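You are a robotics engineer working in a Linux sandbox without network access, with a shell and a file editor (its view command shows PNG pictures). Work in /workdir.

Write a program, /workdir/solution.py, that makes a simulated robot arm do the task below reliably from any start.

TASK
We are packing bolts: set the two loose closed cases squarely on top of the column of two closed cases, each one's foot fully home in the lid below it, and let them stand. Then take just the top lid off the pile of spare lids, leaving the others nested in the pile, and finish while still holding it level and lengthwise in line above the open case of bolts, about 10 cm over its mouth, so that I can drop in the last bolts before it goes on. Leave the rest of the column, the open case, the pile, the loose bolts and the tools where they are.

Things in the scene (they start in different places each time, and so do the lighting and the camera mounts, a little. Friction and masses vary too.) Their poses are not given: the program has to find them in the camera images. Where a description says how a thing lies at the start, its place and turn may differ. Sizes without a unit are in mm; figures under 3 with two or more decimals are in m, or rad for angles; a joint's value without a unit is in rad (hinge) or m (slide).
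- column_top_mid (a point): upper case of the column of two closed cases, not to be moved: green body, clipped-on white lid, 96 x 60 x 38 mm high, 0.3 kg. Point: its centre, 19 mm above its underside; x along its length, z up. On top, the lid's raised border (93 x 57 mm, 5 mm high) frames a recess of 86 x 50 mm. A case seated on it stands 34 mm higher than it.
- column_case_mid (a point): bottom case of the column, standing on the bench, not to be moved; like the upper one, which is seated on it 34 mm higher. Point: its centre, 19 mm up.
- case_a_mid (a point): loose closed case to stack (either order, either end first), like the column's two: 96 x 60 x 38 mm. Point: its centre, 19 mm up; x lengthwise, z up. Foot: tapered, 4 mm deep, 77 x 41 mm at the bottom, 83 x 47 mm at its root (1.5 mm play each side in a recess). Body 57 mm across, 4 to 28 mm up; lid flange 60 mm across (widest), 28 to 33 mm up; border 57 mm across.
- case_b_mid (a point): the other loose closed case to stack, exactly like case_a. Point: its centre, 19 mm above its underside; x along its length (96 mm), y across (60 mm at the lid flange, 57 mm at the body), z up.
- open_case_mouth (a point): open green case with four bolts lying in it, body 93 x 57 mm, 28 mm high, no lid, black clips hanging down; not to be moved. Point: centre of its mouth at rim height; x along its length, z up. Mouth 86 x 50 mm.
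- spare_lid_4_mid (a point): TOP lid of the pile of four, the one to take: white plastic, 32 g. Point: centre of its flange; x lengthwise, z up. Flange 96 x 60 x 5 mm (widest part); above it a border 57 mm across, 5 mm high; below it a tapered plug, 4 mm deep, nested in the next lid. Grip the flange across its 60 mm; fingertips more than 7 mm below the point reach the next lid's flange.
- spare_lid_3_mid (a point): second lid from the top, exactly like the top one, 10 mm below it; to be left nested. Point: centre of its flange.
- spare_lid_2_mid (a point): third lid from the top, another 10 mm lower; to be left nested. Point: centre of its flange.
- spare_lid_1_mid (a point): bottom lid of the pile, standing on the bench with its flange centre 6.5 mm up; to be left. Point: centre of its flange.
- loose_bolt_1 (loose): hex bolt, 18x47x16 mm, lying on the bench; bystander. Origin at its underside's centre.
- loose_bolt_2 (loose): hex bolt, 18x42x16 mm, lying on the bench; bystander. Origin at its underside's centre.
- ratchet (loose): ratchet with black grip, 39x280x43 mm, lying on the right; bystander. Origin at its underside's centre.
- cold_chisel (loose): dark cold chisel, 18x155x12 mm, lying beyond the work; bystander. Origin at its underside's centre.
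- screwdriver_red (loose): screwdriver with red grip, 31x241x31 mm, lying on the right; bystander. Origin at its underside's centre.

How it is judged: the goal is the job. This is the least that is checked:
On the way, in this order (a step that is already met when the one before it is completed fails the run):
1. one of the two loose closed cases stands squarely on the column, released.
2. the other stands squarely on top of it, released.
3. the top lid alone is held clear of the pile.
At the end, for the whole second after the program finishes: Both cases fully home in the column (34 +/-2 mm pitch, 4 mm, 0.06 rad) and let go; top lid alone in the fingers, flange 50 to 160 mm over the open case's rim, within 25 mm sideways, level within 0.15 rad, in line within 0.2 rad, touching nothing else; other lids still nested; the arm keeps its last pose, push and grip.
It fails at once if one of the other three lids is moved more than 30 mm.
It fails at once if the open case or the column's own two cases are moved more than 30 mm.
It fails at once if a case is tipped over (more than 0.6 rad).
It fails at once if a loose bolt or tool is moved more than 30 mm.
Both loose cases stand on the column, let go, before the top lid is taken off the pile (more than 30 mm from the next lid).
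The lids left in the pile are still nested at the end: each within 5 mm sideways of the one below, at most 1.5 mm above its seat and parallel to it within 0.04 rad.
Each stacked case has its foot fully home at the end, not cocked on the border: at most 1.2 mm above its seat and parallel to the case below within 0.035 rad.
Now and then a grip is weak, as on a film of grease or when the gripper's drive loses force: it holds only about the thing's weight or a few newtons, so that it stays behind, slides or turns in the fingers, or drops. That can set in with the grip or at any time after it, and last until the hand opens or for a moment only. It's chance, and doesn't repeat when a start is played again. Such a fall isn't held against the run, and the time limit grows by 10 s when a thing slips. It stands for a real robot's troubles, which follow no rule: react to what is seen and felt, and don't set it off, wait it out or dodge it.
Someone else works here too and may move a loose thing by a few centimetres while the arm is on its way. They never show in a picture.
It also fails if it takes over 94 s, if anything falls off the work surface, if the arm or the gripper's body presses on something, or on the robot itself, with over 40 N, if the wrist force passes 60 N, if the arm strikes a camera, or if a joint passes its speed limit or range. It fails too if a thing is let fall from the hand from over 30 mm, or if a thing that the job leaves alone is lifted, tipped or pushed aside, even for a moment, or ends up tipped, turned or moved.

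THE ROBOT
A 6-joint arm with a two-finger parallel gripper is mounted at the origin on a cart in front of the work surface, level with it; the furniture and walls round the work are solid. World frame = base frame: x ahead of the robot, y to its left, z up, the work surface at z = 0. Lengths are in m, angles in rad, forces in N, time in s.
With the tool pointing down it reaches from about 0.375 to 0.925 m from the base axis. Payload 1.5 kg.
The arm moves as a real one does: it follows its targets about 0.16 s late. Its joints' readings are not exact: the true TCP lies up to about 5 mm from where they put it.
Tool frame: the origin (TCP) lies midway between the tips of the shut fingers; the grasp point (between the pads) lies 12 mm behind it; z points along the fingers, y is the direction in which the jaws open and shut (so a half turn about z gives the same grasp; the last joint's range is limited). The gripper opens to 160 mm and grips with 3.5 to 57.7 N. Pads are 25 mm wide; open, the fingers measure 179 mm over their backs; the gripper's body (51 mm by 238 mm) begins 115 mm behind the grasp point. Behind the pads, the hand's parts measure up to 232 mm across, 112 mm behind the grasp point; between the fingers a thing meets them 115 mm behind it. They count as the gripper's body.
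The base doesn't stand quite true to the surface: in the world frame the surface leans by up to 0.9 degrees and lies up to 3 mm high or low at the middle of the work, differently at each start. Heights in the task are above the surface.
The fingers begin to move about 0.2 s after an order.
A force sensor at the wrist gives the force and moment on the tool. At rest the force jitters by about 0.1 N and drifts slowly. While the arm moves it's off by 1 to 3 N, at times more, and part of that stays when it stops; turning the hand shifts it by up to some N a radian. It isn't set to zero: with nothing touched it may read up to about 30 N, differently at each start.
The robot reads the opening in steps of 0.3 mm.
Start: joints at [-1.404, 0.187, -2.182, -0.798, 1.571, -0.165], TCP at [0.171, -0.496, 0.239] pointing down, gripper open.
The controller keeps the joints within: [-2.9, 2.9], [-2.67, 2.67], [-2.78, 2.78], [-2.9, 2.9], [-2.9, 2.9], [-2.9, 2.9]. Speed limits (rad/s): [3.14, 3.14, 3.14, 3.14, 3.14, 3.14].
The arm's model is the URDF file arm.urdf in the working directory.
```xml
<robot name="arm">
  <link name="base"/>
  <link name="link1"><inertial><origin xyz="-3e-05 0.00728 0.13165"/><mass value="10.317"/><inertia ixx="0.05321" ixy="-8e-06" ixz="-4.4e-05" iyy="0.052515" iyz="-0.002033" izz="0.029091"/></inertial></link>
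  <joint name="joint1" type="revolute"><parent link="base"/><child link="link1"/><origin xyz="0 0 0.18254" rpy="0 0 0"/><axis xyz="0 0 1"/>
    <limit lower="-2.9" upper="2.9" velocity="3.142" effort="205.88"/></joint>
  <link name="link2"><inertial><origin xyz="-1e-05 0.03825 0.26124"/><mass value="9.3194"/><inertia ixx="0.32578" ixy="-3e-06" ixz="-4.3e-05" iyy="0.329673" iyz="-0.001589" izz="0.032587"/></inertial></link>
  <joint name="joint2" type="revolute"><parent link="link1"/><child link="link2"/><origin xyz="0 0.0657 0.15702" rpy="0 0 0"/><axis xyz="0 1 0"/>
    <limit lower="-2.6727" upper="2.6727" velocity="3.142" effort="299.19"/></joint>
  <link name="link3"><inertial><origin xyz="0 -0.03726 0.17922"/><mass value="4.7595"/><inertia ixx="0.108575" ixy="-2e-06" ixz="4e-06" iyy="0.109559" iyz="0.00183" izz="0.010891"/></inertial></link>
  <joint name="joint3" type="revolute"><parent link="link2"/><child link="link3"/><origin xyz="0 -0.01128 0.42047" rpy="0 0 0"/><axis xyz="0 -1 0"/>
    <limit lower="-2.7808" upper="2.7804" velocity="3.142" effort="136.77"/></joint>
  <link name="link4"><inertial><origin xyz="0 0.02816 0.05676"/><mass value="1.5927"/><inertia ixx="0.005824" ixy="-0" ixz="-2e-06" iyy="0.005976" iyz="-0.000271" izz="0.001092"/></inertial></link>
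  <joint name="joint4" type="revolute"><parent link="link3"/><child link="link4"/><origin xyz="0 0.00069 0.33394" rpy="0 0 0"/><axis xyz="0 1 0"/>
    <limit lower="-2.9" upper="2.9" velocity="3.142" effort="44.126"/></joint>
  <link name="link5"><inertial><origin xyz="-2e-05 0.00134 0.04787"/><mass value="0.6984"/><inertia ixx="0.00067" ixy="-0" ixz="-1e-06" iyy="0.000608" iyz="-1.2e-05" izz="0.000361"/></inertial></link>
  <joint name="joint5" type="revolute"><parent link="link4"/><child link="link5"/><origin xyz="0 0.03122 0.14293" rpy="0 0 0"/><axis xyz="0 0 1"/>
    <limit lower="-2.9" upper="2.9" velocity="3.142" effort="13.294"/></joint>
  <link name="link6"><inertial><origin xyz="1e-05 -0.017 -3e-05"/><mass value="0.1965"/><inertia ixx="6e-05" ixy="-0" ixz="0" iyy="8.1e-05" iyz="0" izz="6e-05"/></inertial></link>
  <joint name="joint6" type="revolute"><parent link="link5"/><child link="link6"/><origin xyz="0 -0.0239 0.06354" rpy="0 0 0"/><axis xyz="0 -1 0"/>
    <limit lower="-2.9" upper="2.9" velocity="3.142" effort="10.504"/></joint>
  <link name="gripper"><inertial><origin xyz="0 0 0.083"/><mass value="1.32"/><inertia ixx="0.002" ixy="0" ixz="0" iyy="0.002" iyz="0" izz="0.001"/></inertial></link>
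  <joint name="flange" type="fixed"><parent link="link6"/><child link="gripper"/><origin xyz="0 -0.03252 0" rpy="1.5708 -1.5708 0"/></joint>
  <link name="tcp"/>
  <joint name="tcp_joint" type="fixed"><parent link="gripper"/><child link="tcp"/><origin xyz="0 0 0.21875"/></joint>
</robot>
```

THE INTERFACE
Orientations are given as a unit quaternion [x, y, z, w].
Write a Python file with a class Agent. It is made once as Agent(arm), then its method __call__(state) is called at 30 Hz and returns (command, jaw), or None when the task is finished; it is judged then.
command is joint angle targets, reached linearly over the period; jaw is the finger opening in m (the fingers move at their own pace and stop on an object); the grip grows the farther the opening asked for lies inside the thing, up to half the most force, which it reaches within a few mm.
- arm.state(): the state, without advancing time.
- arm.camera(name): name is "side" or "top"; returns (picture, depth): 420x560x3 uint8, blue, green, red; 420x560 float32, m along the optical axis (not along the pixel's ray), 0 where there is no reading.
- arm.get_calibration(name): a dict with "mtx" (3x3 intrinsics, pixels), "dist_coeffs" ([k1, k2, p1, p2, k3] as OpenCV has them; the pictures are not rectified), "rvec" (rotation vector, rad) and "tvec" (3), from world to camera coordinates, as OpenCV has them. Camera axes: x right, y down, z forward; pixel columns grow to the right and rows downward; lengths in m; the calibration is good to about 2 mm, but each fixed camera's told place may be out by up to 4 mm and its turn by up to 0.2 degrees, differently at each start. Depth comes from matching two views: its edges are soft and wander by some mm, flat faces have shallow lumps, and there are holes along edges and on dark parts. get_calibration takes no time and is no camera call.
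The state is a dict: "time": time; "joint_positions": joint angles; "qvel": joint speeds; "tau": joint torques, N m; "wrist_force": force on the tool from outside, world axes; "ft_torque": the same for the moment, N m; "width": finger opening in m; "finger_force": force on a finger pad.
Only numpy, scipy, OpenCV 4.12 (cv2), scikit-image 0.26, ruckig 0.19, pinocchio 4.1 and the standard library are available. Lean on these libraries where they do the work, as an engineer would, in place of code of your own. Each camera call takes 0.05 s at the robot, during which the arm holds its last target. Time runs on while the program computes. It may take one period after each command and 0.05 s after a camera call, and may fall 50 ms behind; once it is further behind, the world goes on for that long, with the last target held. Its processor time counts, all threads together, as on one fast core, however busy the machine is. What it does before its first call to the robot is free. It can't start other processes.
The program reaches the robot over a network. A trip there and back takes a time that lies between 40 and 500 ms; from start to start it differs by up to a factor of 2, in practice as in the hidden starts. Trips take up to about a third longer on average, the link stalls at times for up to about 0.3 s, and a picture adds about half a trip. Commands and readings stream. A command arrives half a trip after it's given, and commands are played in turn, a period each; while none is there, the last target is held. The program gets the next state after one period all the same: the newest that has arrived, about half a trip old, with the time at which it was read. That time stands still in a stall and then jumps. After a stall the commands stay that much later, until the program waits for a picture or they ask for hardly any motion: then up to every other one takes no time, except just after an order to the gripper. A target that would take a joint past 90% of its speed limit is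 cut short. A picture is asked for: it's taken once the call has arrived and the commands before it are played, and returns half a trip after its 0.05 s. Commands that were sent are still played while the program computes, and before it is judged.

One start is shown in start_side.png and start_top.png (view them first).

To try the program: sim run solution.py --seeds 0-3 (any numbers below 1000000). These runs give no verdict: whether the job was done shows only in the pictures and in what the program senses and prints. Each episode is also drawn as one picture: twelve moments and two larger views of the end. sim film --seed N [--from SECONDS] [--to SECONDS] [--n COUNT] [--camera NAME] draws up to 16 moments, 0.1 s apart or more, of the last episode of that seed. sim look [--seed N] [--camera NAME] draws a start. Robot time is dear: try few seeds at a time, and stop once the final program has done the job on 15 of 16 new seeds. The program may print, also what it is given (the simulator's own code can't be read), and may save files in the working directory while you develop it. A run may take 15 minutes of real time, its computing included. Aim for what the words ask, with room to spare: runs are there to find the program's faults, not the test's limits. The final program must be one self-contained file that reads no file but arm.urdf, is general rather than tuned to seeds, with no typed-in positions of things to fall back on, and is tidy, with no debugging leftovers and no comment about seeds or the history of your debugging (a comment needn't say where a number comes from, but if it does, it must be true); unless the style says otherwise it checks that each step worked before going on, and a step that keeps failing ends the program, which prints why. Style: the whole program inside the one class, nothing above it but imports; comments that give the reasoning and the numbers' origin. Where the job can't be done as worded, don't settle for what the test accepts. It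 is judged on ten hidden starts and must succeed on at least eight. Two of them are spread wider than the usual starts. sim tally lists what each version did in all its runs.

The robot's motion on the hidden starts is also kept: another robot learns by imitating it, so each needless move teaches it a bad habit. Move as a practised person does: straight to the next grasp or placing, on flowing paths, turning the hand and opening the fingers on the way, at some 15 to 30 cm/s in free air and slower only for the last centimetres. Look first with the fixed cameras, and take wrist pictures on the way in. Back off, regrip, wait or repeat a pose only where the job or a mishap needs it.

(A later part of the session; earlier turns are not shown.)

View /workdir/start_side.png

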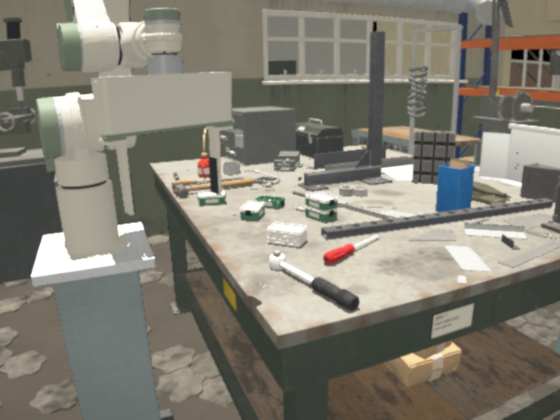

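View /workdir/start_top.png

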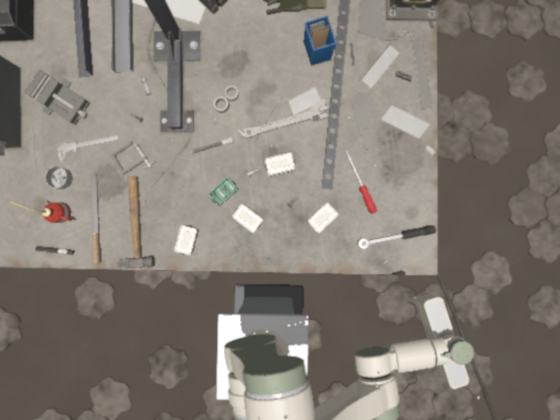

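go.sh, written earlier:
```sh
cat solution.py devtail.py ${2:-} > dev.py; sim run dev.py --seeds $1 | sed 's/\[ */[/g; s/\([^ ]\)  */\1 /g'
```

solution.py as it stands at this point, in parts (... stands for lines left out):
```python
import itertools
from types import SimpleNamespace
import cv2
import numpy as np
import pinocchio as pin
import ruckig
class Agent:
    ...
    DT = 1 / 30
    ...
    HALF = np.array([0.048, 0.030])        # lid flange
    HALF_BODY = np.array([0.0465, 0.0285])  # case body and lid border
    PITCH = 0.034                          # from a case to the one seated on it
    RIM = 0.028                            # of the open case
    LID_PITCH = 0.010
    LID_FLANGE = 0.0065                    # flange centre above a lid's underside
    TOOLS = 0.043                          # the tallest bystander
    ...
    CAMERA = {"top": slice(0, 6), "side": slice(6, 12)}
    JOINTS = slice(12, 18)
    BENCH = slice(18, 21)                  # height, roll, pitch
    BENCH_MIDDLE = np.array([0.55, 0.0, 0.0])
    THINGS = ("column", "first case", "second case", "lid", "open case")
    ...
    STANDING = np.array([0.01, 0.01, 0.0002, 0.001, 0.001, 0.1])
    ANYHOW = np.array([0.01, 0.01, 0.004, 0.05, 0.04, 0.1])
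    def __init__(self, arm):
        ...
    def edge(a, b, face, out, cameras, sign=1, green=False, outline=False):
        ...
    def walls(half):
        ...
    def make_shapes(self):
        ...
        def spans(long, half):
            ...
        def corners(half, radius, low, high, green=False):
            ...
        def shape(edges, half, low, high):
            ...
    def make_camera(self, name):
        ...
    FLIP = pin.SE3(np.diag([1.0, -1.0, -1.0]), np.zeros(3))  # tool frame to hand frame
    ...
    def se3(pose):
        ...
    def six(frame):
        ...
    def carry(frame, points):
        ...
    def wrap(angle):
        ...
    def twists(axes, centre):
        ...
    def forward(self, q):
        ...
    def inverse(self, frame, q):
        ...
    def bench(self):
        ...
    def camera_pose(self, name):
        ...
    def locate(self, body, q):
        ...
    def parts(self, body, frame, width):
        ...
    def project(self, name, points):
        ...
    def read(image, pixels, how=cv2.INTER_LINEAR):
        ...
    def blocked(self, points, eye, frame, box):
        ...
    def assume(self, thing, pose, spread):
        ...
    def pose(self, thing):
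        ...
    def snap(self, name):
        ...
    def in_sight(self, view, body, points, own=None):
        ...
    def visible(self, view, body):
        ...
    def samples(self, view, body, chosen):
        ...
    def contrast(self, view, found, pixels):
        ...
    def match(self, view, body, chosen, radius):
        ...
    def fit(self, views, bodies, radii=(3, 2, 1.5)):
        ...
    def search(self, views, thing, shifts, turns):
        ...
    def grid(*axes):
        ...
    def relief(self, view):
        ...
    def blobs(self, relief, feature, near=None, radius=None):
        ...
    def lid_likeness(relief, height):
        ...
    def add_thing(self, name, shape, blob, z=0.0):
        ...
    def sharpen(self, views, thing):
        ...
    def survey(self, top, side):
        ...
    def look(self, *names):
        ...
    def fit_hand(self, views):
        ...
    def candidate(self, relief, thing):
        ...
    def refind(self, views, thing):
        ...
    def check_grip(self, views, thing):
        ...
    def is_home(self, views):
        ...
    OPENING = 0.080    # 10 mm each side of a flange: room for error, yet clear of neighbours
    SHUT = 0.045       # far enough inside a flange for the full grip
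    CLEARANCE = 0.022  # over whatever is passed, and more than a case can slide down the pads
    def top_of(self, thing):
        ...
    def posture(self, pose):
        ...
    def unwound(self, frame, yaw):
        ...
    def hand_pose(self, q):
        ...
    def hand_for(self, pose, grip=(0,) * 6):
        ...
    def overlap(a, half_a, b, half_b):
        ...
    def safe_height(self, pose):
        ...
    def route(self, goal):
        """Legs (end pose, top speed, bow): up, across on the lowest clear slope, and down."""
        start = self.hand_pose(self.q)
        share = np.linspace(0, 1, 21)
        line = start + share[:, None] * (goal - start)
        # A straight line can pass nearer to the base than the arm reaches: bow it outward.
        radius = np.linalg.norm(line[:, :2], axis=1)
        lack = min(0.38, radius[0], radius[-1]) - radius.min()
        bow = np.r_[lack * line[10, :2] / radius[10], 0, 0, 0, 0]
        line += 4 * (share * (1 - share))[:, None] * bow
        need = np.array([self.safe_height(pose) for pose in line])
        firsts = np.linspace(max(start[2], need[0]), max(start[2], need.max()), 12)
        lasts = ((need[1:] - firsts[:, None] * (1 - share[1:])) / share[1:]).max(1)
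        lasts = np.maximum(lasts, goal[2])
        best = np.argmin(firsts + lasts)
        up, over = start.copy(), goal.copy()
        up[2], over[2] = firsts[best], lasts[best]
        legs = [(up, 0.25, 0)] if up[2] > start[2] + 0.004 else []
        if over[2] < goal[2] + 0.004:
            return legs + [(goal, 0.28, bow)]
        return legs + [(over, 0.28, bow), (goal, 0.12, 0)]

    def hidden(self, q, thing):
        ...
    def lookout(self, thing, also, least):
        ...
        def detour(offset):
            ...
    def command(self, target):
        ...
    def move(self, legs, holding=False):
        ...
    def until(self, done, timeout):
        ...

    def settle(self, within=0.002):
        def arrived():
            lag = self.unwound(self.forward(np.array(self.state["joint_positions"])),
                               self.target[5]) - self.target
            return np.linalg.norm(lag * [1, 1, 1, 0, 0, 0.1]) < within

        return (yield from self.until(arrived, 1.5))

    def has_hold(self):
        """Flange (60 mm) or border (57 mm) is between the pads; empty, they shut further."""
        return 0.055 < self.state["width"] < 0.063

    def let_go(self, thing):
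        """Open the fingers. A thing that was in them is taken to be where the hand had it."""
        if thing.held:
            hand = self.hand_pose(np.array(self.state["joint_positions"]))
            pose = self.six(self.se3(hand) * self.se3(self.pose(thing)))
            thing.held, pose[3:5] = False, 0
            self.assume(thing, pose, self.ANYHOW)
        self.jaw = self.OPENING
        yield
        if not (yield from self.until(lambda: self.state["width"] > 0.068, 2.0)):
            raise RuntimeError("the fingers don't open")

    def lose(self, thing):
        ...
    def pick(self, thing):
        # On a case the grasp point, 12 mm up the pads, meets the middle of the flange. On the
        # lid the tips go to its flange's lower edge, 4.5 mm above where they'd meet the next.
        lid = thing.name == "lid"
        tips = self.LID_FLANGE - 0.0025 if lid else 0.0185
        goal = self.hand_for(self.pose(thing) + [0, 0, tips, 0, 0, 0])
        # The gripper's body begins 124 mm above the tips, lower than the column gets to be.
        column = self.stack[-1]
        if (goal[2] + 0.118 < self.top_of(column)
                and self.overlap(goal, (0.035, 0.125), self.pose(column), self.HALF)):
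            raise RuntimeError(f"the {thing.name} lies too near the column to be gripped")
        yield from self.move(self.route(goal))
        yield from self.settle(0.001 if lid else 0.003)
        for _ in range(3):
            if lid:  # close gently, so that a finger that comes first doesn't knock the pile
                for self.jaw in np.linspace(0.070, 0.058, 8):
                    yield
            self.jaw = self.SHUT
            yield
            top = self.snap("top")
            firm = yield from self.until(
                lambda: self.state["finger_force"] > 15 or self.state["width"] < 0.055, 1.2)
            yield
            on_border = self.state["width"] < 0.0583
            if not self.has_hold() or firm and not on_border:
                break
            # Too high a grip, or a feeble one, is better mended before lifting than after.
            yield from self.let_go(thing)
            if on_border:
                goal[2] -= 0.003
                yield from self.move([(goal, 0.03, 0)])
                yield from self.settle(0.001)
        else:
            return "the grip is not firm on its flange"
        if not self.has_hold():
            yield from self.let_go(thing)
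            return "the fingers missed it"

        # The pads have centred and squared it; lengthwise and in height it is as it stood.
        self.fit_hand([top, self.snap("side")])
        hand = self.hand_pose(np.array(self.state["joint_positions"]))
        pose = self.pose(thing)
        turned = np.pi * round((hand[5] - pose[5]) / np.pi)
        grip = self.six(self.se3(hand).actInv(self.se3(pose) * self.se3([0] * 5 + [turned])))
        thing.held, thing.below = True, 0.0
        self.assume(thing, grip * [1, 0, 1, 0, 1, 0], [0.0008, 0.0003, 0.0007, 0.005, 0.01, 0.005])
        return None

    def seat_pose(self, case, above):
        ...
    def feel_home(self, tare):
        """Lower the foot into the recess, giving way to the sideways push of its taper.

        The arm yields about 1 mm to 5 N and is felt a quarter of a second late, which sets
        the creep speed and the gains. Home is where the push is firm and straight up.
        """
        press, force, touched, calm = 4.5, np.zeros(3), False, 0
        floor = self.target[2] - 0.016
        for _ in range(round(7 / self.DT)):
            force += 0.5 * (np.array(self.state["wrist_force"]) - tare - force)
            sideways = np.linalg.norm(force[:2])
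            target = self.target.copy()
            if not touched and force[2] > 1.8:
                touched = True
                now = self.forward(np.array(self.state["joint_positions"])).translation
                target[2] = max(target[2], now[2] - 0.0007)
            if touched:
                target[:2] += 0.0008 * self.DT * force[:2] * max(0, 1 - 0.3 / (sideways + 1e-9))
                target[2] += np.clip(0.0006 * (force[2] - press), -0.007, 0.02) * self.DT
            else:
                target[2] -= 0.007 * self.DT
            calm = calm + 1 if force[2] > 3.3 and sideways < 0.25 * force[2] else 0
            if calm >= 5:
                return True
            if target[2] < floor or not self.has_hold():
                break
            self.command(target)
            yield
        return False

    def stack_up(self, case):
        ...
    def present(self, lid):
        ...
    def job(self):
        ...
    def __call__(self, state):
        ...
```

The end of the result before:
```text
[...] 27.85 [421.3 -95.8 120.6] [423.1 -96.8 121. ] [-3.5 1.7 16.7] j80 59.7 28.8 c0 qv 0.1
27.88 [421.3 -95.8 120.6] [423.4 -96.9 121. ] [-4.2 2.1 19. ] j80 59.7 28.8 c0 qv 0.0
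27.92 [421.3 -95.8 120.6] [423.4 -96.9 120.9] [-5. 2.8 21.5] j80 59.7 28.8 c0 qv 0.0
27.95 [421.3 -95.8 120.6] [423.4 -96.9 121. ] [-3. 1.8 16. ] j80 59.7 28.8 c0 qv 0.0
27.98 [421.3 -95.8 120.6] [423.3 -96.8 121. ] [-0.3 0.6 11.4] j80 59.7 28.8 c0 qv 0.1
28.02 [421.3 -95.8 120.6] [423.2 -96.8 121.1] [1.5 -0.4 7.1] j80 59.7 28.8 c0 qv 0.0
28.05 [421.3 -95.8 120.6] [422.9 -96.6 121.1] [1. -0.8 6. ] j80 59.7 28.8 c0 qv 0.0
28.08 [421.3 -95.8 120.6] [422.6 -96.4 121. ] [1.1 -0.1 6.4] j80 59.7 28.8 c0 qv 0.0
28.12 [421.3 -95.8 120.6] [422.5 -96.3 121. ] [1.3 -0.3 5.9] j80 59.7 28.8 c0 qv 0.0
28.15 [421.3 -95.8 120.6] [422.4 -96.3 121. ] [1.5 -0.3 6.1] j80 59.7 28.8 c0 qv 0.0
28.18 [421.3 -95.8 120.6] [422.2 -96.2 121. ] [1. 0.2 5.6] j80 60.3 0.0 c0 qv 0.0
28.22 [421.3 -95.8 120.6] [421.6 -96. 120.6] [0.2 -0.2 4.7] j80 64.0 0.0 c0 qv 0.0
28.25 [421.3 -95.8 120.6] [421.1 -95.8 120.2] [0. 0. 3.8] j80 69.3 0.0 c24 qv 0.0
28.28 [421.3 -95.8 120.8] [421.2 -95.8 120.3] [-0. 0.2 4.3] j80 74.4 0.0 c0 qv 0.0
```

```bash
cd /workdir; python - <<'E'
s=open('solution.py').read()
def R(a,b):
    global s
    assert s.count(a)==1,a
    s=s.replace(a,b)
R("lack = min(0.38, radius[0], radius[-1]) - radius.min()","lack = max(0, min(0.38, radius[0], radius[-1]) - radius.min())")
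R("target[2] = max(target[2], now[2] - 0.0007)","target[2] = max(target[2], now[2])")
R('''            firm = yield from self.until(
                lambda: self.state["finger_force"] > 15 or self.state["width"] < 0.055, 1.2)
            yield
            on_border = self.state["width"] < 0.0583
''','''            yield from self.until(
                lambda: self.state["finger_force"] > 20 or self.state["width"] < 0.055, 1.0)
            self.fit_hand([top, self.snap("side")])
            firm, on_border = self.state["finger_force"] > 20, self.state["width"] < 0.0583
''')
R('''        self.fit_hand([top, self.snap("side")])
        hand =''','''        hand =''')
open('solution.py','w').write(s)
E
cat > stress.py <<'E'

Dev=Agent
class Agent(Dev):
    k=0
    def check_grip(s,v,t):
        super().check_grip(v,t)
        if t.name!='lid':
            offs=[(0,.0035),(.0035,0)] if int(abs(s.cal['top']['tvec'][0])*1e6)%2 else [(.003,-.003),(.007,0)]
            s.off=np.array(offs[s.k] if s.k<2 else (0,0));s.k+=1;s.P('inject',s.off*1e3)
    off=np.zeros(2)
    def seat_pose(s,c,above):
        p=super().seat_pose(c,above)
        if above<.02: p[:2]+=pin.rpy.rpyToMatrix(0,0,p[5])[:2,:2]@s.off
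        return p
    def pick(s,t):
        if t.name=='lid':
            g=s.hand_for(s.pose(t)+[0,0,.022,0,0,0]);s.jaw=.046
            yield from s.move(s.route(g));yield from s.settle(.0005)
            for i in range(6): yield
            F=s.state['wrist_force'][2]
            while s.state['wrist_force'][2]-F<1.5:
                s.command(s.target-[0,0,.004/30,0,0,0]);yield
            s.P('TOUCH err',(s.hand_pose(s.state['joint_positions'])[2]-.044)*1e3)
            g[2]+=.01;yield from s.move([(g,.1,0)]);s.jaw=.08
            for i in range(15): yield
        return (yield from super().pick(t))
E
sh go.sh 4-7 stress.py; sim tally | tail -2
```

```text
seed 4: ran (49.73 s, 0.51 s of it while the program computed)
  peaks (forces smoothed over 0.04 s; joint_speed as a share of its limit): {'wrist_N': 7.35, 'joint_speed': 0.37}
  printed:
    0.3 {'column': [468, 40, 247], 'open case': [510, -272, 2985], 'first case': [539, -90, 1968], 'second case': [661, 68, 1079], 'lid': [576, 199, 416]}
    3.3 refind first case True [0. 0. 0. 0.] dist 111 dh [-0.7 0.8 -0.6]
    5.6 picked first case None dh [-0.4 -0. 0.1] w 59.7
    8.1 grip [-0.3 -19.3 0.1] -> [-0.8 -19.5 -1.9] sc 0.81 0.81 dh [-0.1 0.1 0.5] w 59.7 f 29
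    8.1 inject [3. -3.]
    11.5 felt True 2.7s at [3.1 -3. -0.1] maxF 9.3 lat 3.4 [0.9 0.9 4.5]
    14.2 home True [1. -3.3 34.3 -8.1 -4.5 26.8] [(21, 21), (66, 65)] True
    14.2 refind second case True [0. 0. 0. 0.] dist 110 dh [0.1 0.7 0.2]
    16.3 picked second case None dh [-0.1 -0.1 -0.1] w 59.7
    second case: it slipped out of the fingers
    19.1 refind second case True [-3.9 1.4 -0. 0.5] dist 120 dh [-0.1 0.2 0.2]
    21.1 picked second case None dh [-0.1 -0.2 -0.1] w 59.7
    23.6 grip [-0.3 -19. 0.8] -> [-0.4 -18.8 0.1] sc 0.83 0.83 dh [0.3 0. 0.3] w 59.7 f 29
    23.6 inject [7. 0.]
    25.4 felt True 1.0s at [8.1 -0.3 3.1] maxF 5.5 lat 1.0 [0.3 0.2 4. ]
    28.6 home False [7.2 0.6 35.9 15.9 -30.3 26.7] [(48, 42), (64, 51)] False
    second case: not home, seating it again
    31.6 picked second case None dh [0.1 0. 0. ] w 59.7
    32.7 grip [-0.5 -19. -29.4] -> [-0.8 -19.3 -37.9] sc 0.82 0.82 dh [0.2 -0. 0.1] w 59.7 f 29
    32.7 inject [0. 0.]
    34.5 felt True 1.1s at [1.2 -0.4 3.2] maxF 4.5 lat 1.0 [-0. 0.2 4.4]
    38.0 home True [-0.1 0.1 34.1 3.7 -5.9 0.7] [(48, 47), (64, 51)] False
    38.0 refind lid True [0. 0. 0. 0.] dist 80 dh [-0.1 0.2 0.1]
    41.6 TOUCH err 1.0036388657387596
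    44.4 picked lid None dh [-0.1 -0.1 -0.1] w 59.4
    48.1 grip [-0.3 -4.2 0.6] -> [-0.3 -4.4 0.9] sc 0.64 0.52 dh [0. -0.2 0.1] w 59.4 f 29
    data/r52306.pkl
seed 5: ran (46.66 s, 0.32 s of it while the program computed)
  peaks (forces smoothed over 0.04 s; joint_speed as a share of its limit): {'wrist_N': 6.86, 'joint_speed': 0.59}
  printed:
    0.5 {'column': [527, 209, 1030], 'open case': [648, -58, 80], 'first case': [427, -247, 2803], 'second case': [487, 23, 1973], 'lid': [683, 123, 1869]}
    3.1 refind first case True [0. 0. 0. 0.] dist 141 dh [-0.6 1.2 0.6]
    5.3 picked first case None dh [0.2 0.5 0. ] w 59.7
    8.7 grip [0.1 -19.1 1.7] -> [0.8 -19.2 1. ] sc 0.94 0.93 dh [-0.3 -0.4 0.5] w 59.7 f 29
    8.7 inject [3. -3.]
    12.5 felt True 3.2s at [2.5 -2.3 0.5] maxF 6.5 lat 2.9 [-0.7 0.3 6.1]
    15.6 home True [2.1 -1.9 33.4 1.5 -13.7 -16.1] [(36, 36), (36, 29)] True
    15.6 refind second case True [0. 0. 0. 0.] dist 109 dh [0.6 -0.2 -0.1]
    17.6 picked second case None dh [-0.3 -0.1 -0.3] w 59.7
    20.3 grip [0.4 -18.9 -0.9] -> [1.1 -18.9 8.4] sc 0.96 0.94 dh [-0.4 0. -0.4] w 59.7 f 29
    20.3 inject [7. 0.]
    22.1 felt True 1.0s at [7.9 -0.8 2.9] maxF 6.1 lat 1.2 [-0.8 -0.6 6.1]
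    25.3 home False [8.6 -0.1 34.6 0.7 -38.8 9.1] [(48, 48), (42, 34)] False
    second case: not home, seating it again
    28.6 picked second case None dh [-0.2 -0. -0.1] w 59.7
    29.9 grip [0. -19. -38.7] -> [0.5 -18.4 -38.6] sc 0.95 0.94 dh [-0.5 0.1 -0.5] w 59.7 f 29
    29.9 inject [0. 0.]
    32.2 felt True 1.7s at [1. -0.8 -1.3] maxF 10.5 lat 2.4 [-2.3 -0.4 10.5]
    35.5 home True [-1.1 -0.4 33.5 -5.1 -13.1 -2. ] [(48, 48), (42, 42)] True
    35.5 refind lid True [0. 0. 0. 0.] dist 170 dh [0.5 -0.1 0.4]
    39.5 TOUCH err 2.254935491563775
    42.3 picked lid None dh [-0.3 -0. -0.5] w 59.7
    45.0 grip [0.1 -3.8 -0.5] -> [-0.3 -4.2 -0.9] sc 0.78 0.72 dh [-0.2 -0.2 0.1] w 59.7 f 29
    data/r52690.pkl
seed 6: ran (54.14 s, 0.48 s of it while the program computed)
  peaks (forces smoothed over 0.04 s; joint_speed as a share of its limit): {'wrist_N': 12.12, 'joint_speed': 0.27}
  printed:
    0.3 {'column': [532, 222, 2788], 'open case': [660, 238, 1237], 'first case': [502, -62, 2497], 'second case': [690, 68, 2637], 'lid': [469, -333, 2688]}
    3.5 refind first case True [0. 0. 0. 0.] dist 170 dh [-0.9 0.6 0.2]
    5.7 picked first case None dh [-0.2 0.1 -0.3] w 59.7
    first case: it slipped out of the fingers
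    8.7 refind first case True [-2.8 -11.3 0. -24. ] dist 120 dh [-0.1 -0.2 -0.1]
    11.0 picked first case None dh [-0.4 0.1 -0.2] w 59.7
    13.8 grip [-0.3 -18.9 0.7] -> [-0.5 -18.8 -1.8] sc 0.84 0.84 dh [0.3 -0.2 0.4] w 59.7 f 29
    13.8 inject [3. -3.]
    16.3 felt True 1.8s at [-4.3 2. 1.2] maxF 14.7 lat 3.5 [1.4 0.5 3.9]
    19.3 home True [-2.2 2.7 34.2 -3. -9.1 5.2] [(48, 48), (50, 50)] True
    19.3 refind second case True [0. 0. 0. 0.] dist 170 dh [-0.2 0.1 0.2]
    21.7 picked second case None dh [0.2 -0. 0.2] w 59.7
    24.2 grip [-0.5 -19.3 1.9] -> [-0.3 -19.6 1.5] sc 0.91 0.91 dh [0.2 -0.1 -0. ] w 59.7 f 29
    24.2 inject [7. 0.]
    25.9 felt True 0.9s at [8.1 0.7 3.7] maxF 6.6 lat 1.3 [-1.2 0.2 6.6]
    30.0 home False [6.2 1.3 34. -0.4 -3.1 -11.7] [(48, 45), (3, 3)] False
    second case: not home, seating it again
    33.4 picked second case None dh [0.1 -0.1 0.2] w 59.7
    34.6 grip [-0.6 -19.2 -0.7] -> [0.1 -18.6 -5.7] sc 0.90 0.84 dh [0. 0.1 -0. ] w 59.7 f 29
    34.6 inject [0. 0.]
    37.1 felt True 1.8s at [0.8 0.2 -0.4] maxF 7.5 lat 1.9 [0.4 -1.2 6.1]
    41.2 home True [-1.2 -0.3 34.1 0.4 1.3 -2.8] [(48, 48), (2, 2)] True
    41.2 refind lid True [0. 0. 0. 0.] dist 170 dh [-0.5 -0.1 -0.4]
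    45.5 TOUCH err 0.21065513659623142
    48.5 picked lid None dh [0.2 -0.1 0.4] w 59.4
    52.4 grip [-0.5 -4.6 1.7] -> [-0.7 -4.9 0.3] sc 0.94 0.87 dh [-0.2 0. -0.2] w 59.4 f 29
    data/r81924.pkl
seed 7: ran (38.92 s, 0.49 s of it while the program computed)
  peaks (forces smoothed over 0.04 s; joint_speed as a share of its limit): {'wrist_N': 6.88, 'joint_speed': 0.5}
  printed:
    0.3 {'column': [568, -335, 1219], 'open case': [517, 242, 149], 'first case': [595, 145, 926], 'second case': [512, -174, 2522], 'lid': [564, -46, 1420]}
    4.0 refind first case True [0. 0. 0. 0.] dist 141 dh [-1.2 0.9 -0.5]
    6.1 picked first case None dh [-0.2 -0.3 0.1] w 59.7
    9.5 grip [0.2 -19.3 -1.1] -> [0.8 -18.8 2.5] sc 0.76 0.70 dh [0.3 -0. 0.3] w 59.7 f 29
    9.5 inject [3. -3.]
    13.6 felt True 3.3s at [-2.4 1. -1.4] maxF 7.2 lat 3.7 [-1.1 0.6 5.3]
    16.7 home True [-2.7 1.1 33.6 3.7 16.8 -0.2] [(48, 48), (42, 33)] True
    16.7 refind second case True [0. 0. 0. 0.] dist 170 dh [-0. -0. 0.2]
    18.9 picked second case None dh [-0.3 0.2 -0.1] w 59.7
    21.7 grip [-0.2 -19.1 1.3] -> [-0. -19.1 -4.4] sc 0.88 0.88 dh [0.1 -0.1 -0.2] w 59.7 f 29
    21.7 inject [7. 0.]
    24.7 felt True 2.3s at [7.1 0. 1.1] maxF 5.2 lat 2.0 [-0.5 -0.2 5.2]
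    27.8 home True [-3.2 0.5 34.1 -1.8 -5.7 23. ] [(48, 40), (42, 29)] True
    27.8 refind lid True [0. 0. 0. 0.] dist 110 dh [0.3 -0.2 -0. ]
    31.7 TOUCH err 1.2659513557453859
    34.6 picked lid None dh [0.1 -0.1 -0.1] w 59.7
    37.2 grip [-0.2 -4.2 0.3] -> [-0. -4.2 -1.5] sc 0.92 0.91 dh [-0.3 0.1 -0.1] w 59.7 f 29
    data/r74402.pkl
seed 4 drawn, picture: /workdir/pics/film_12_4.png
seed 5 drawn, picture: /workdir/pics/film_12_5.png
seed 6 drawn, picture: /workdir/pics/film_12_6.png
seed 7 drawn, picture: /workdir/pics/film_12_7.png
4 run
version 4, dev.py: 4 runs, on seeds 4-7; peak wrist force 12 N, highest fall 0 mm, largest shift of a thing to be left alone 3 mm
The program as it stands hasn't run.
```

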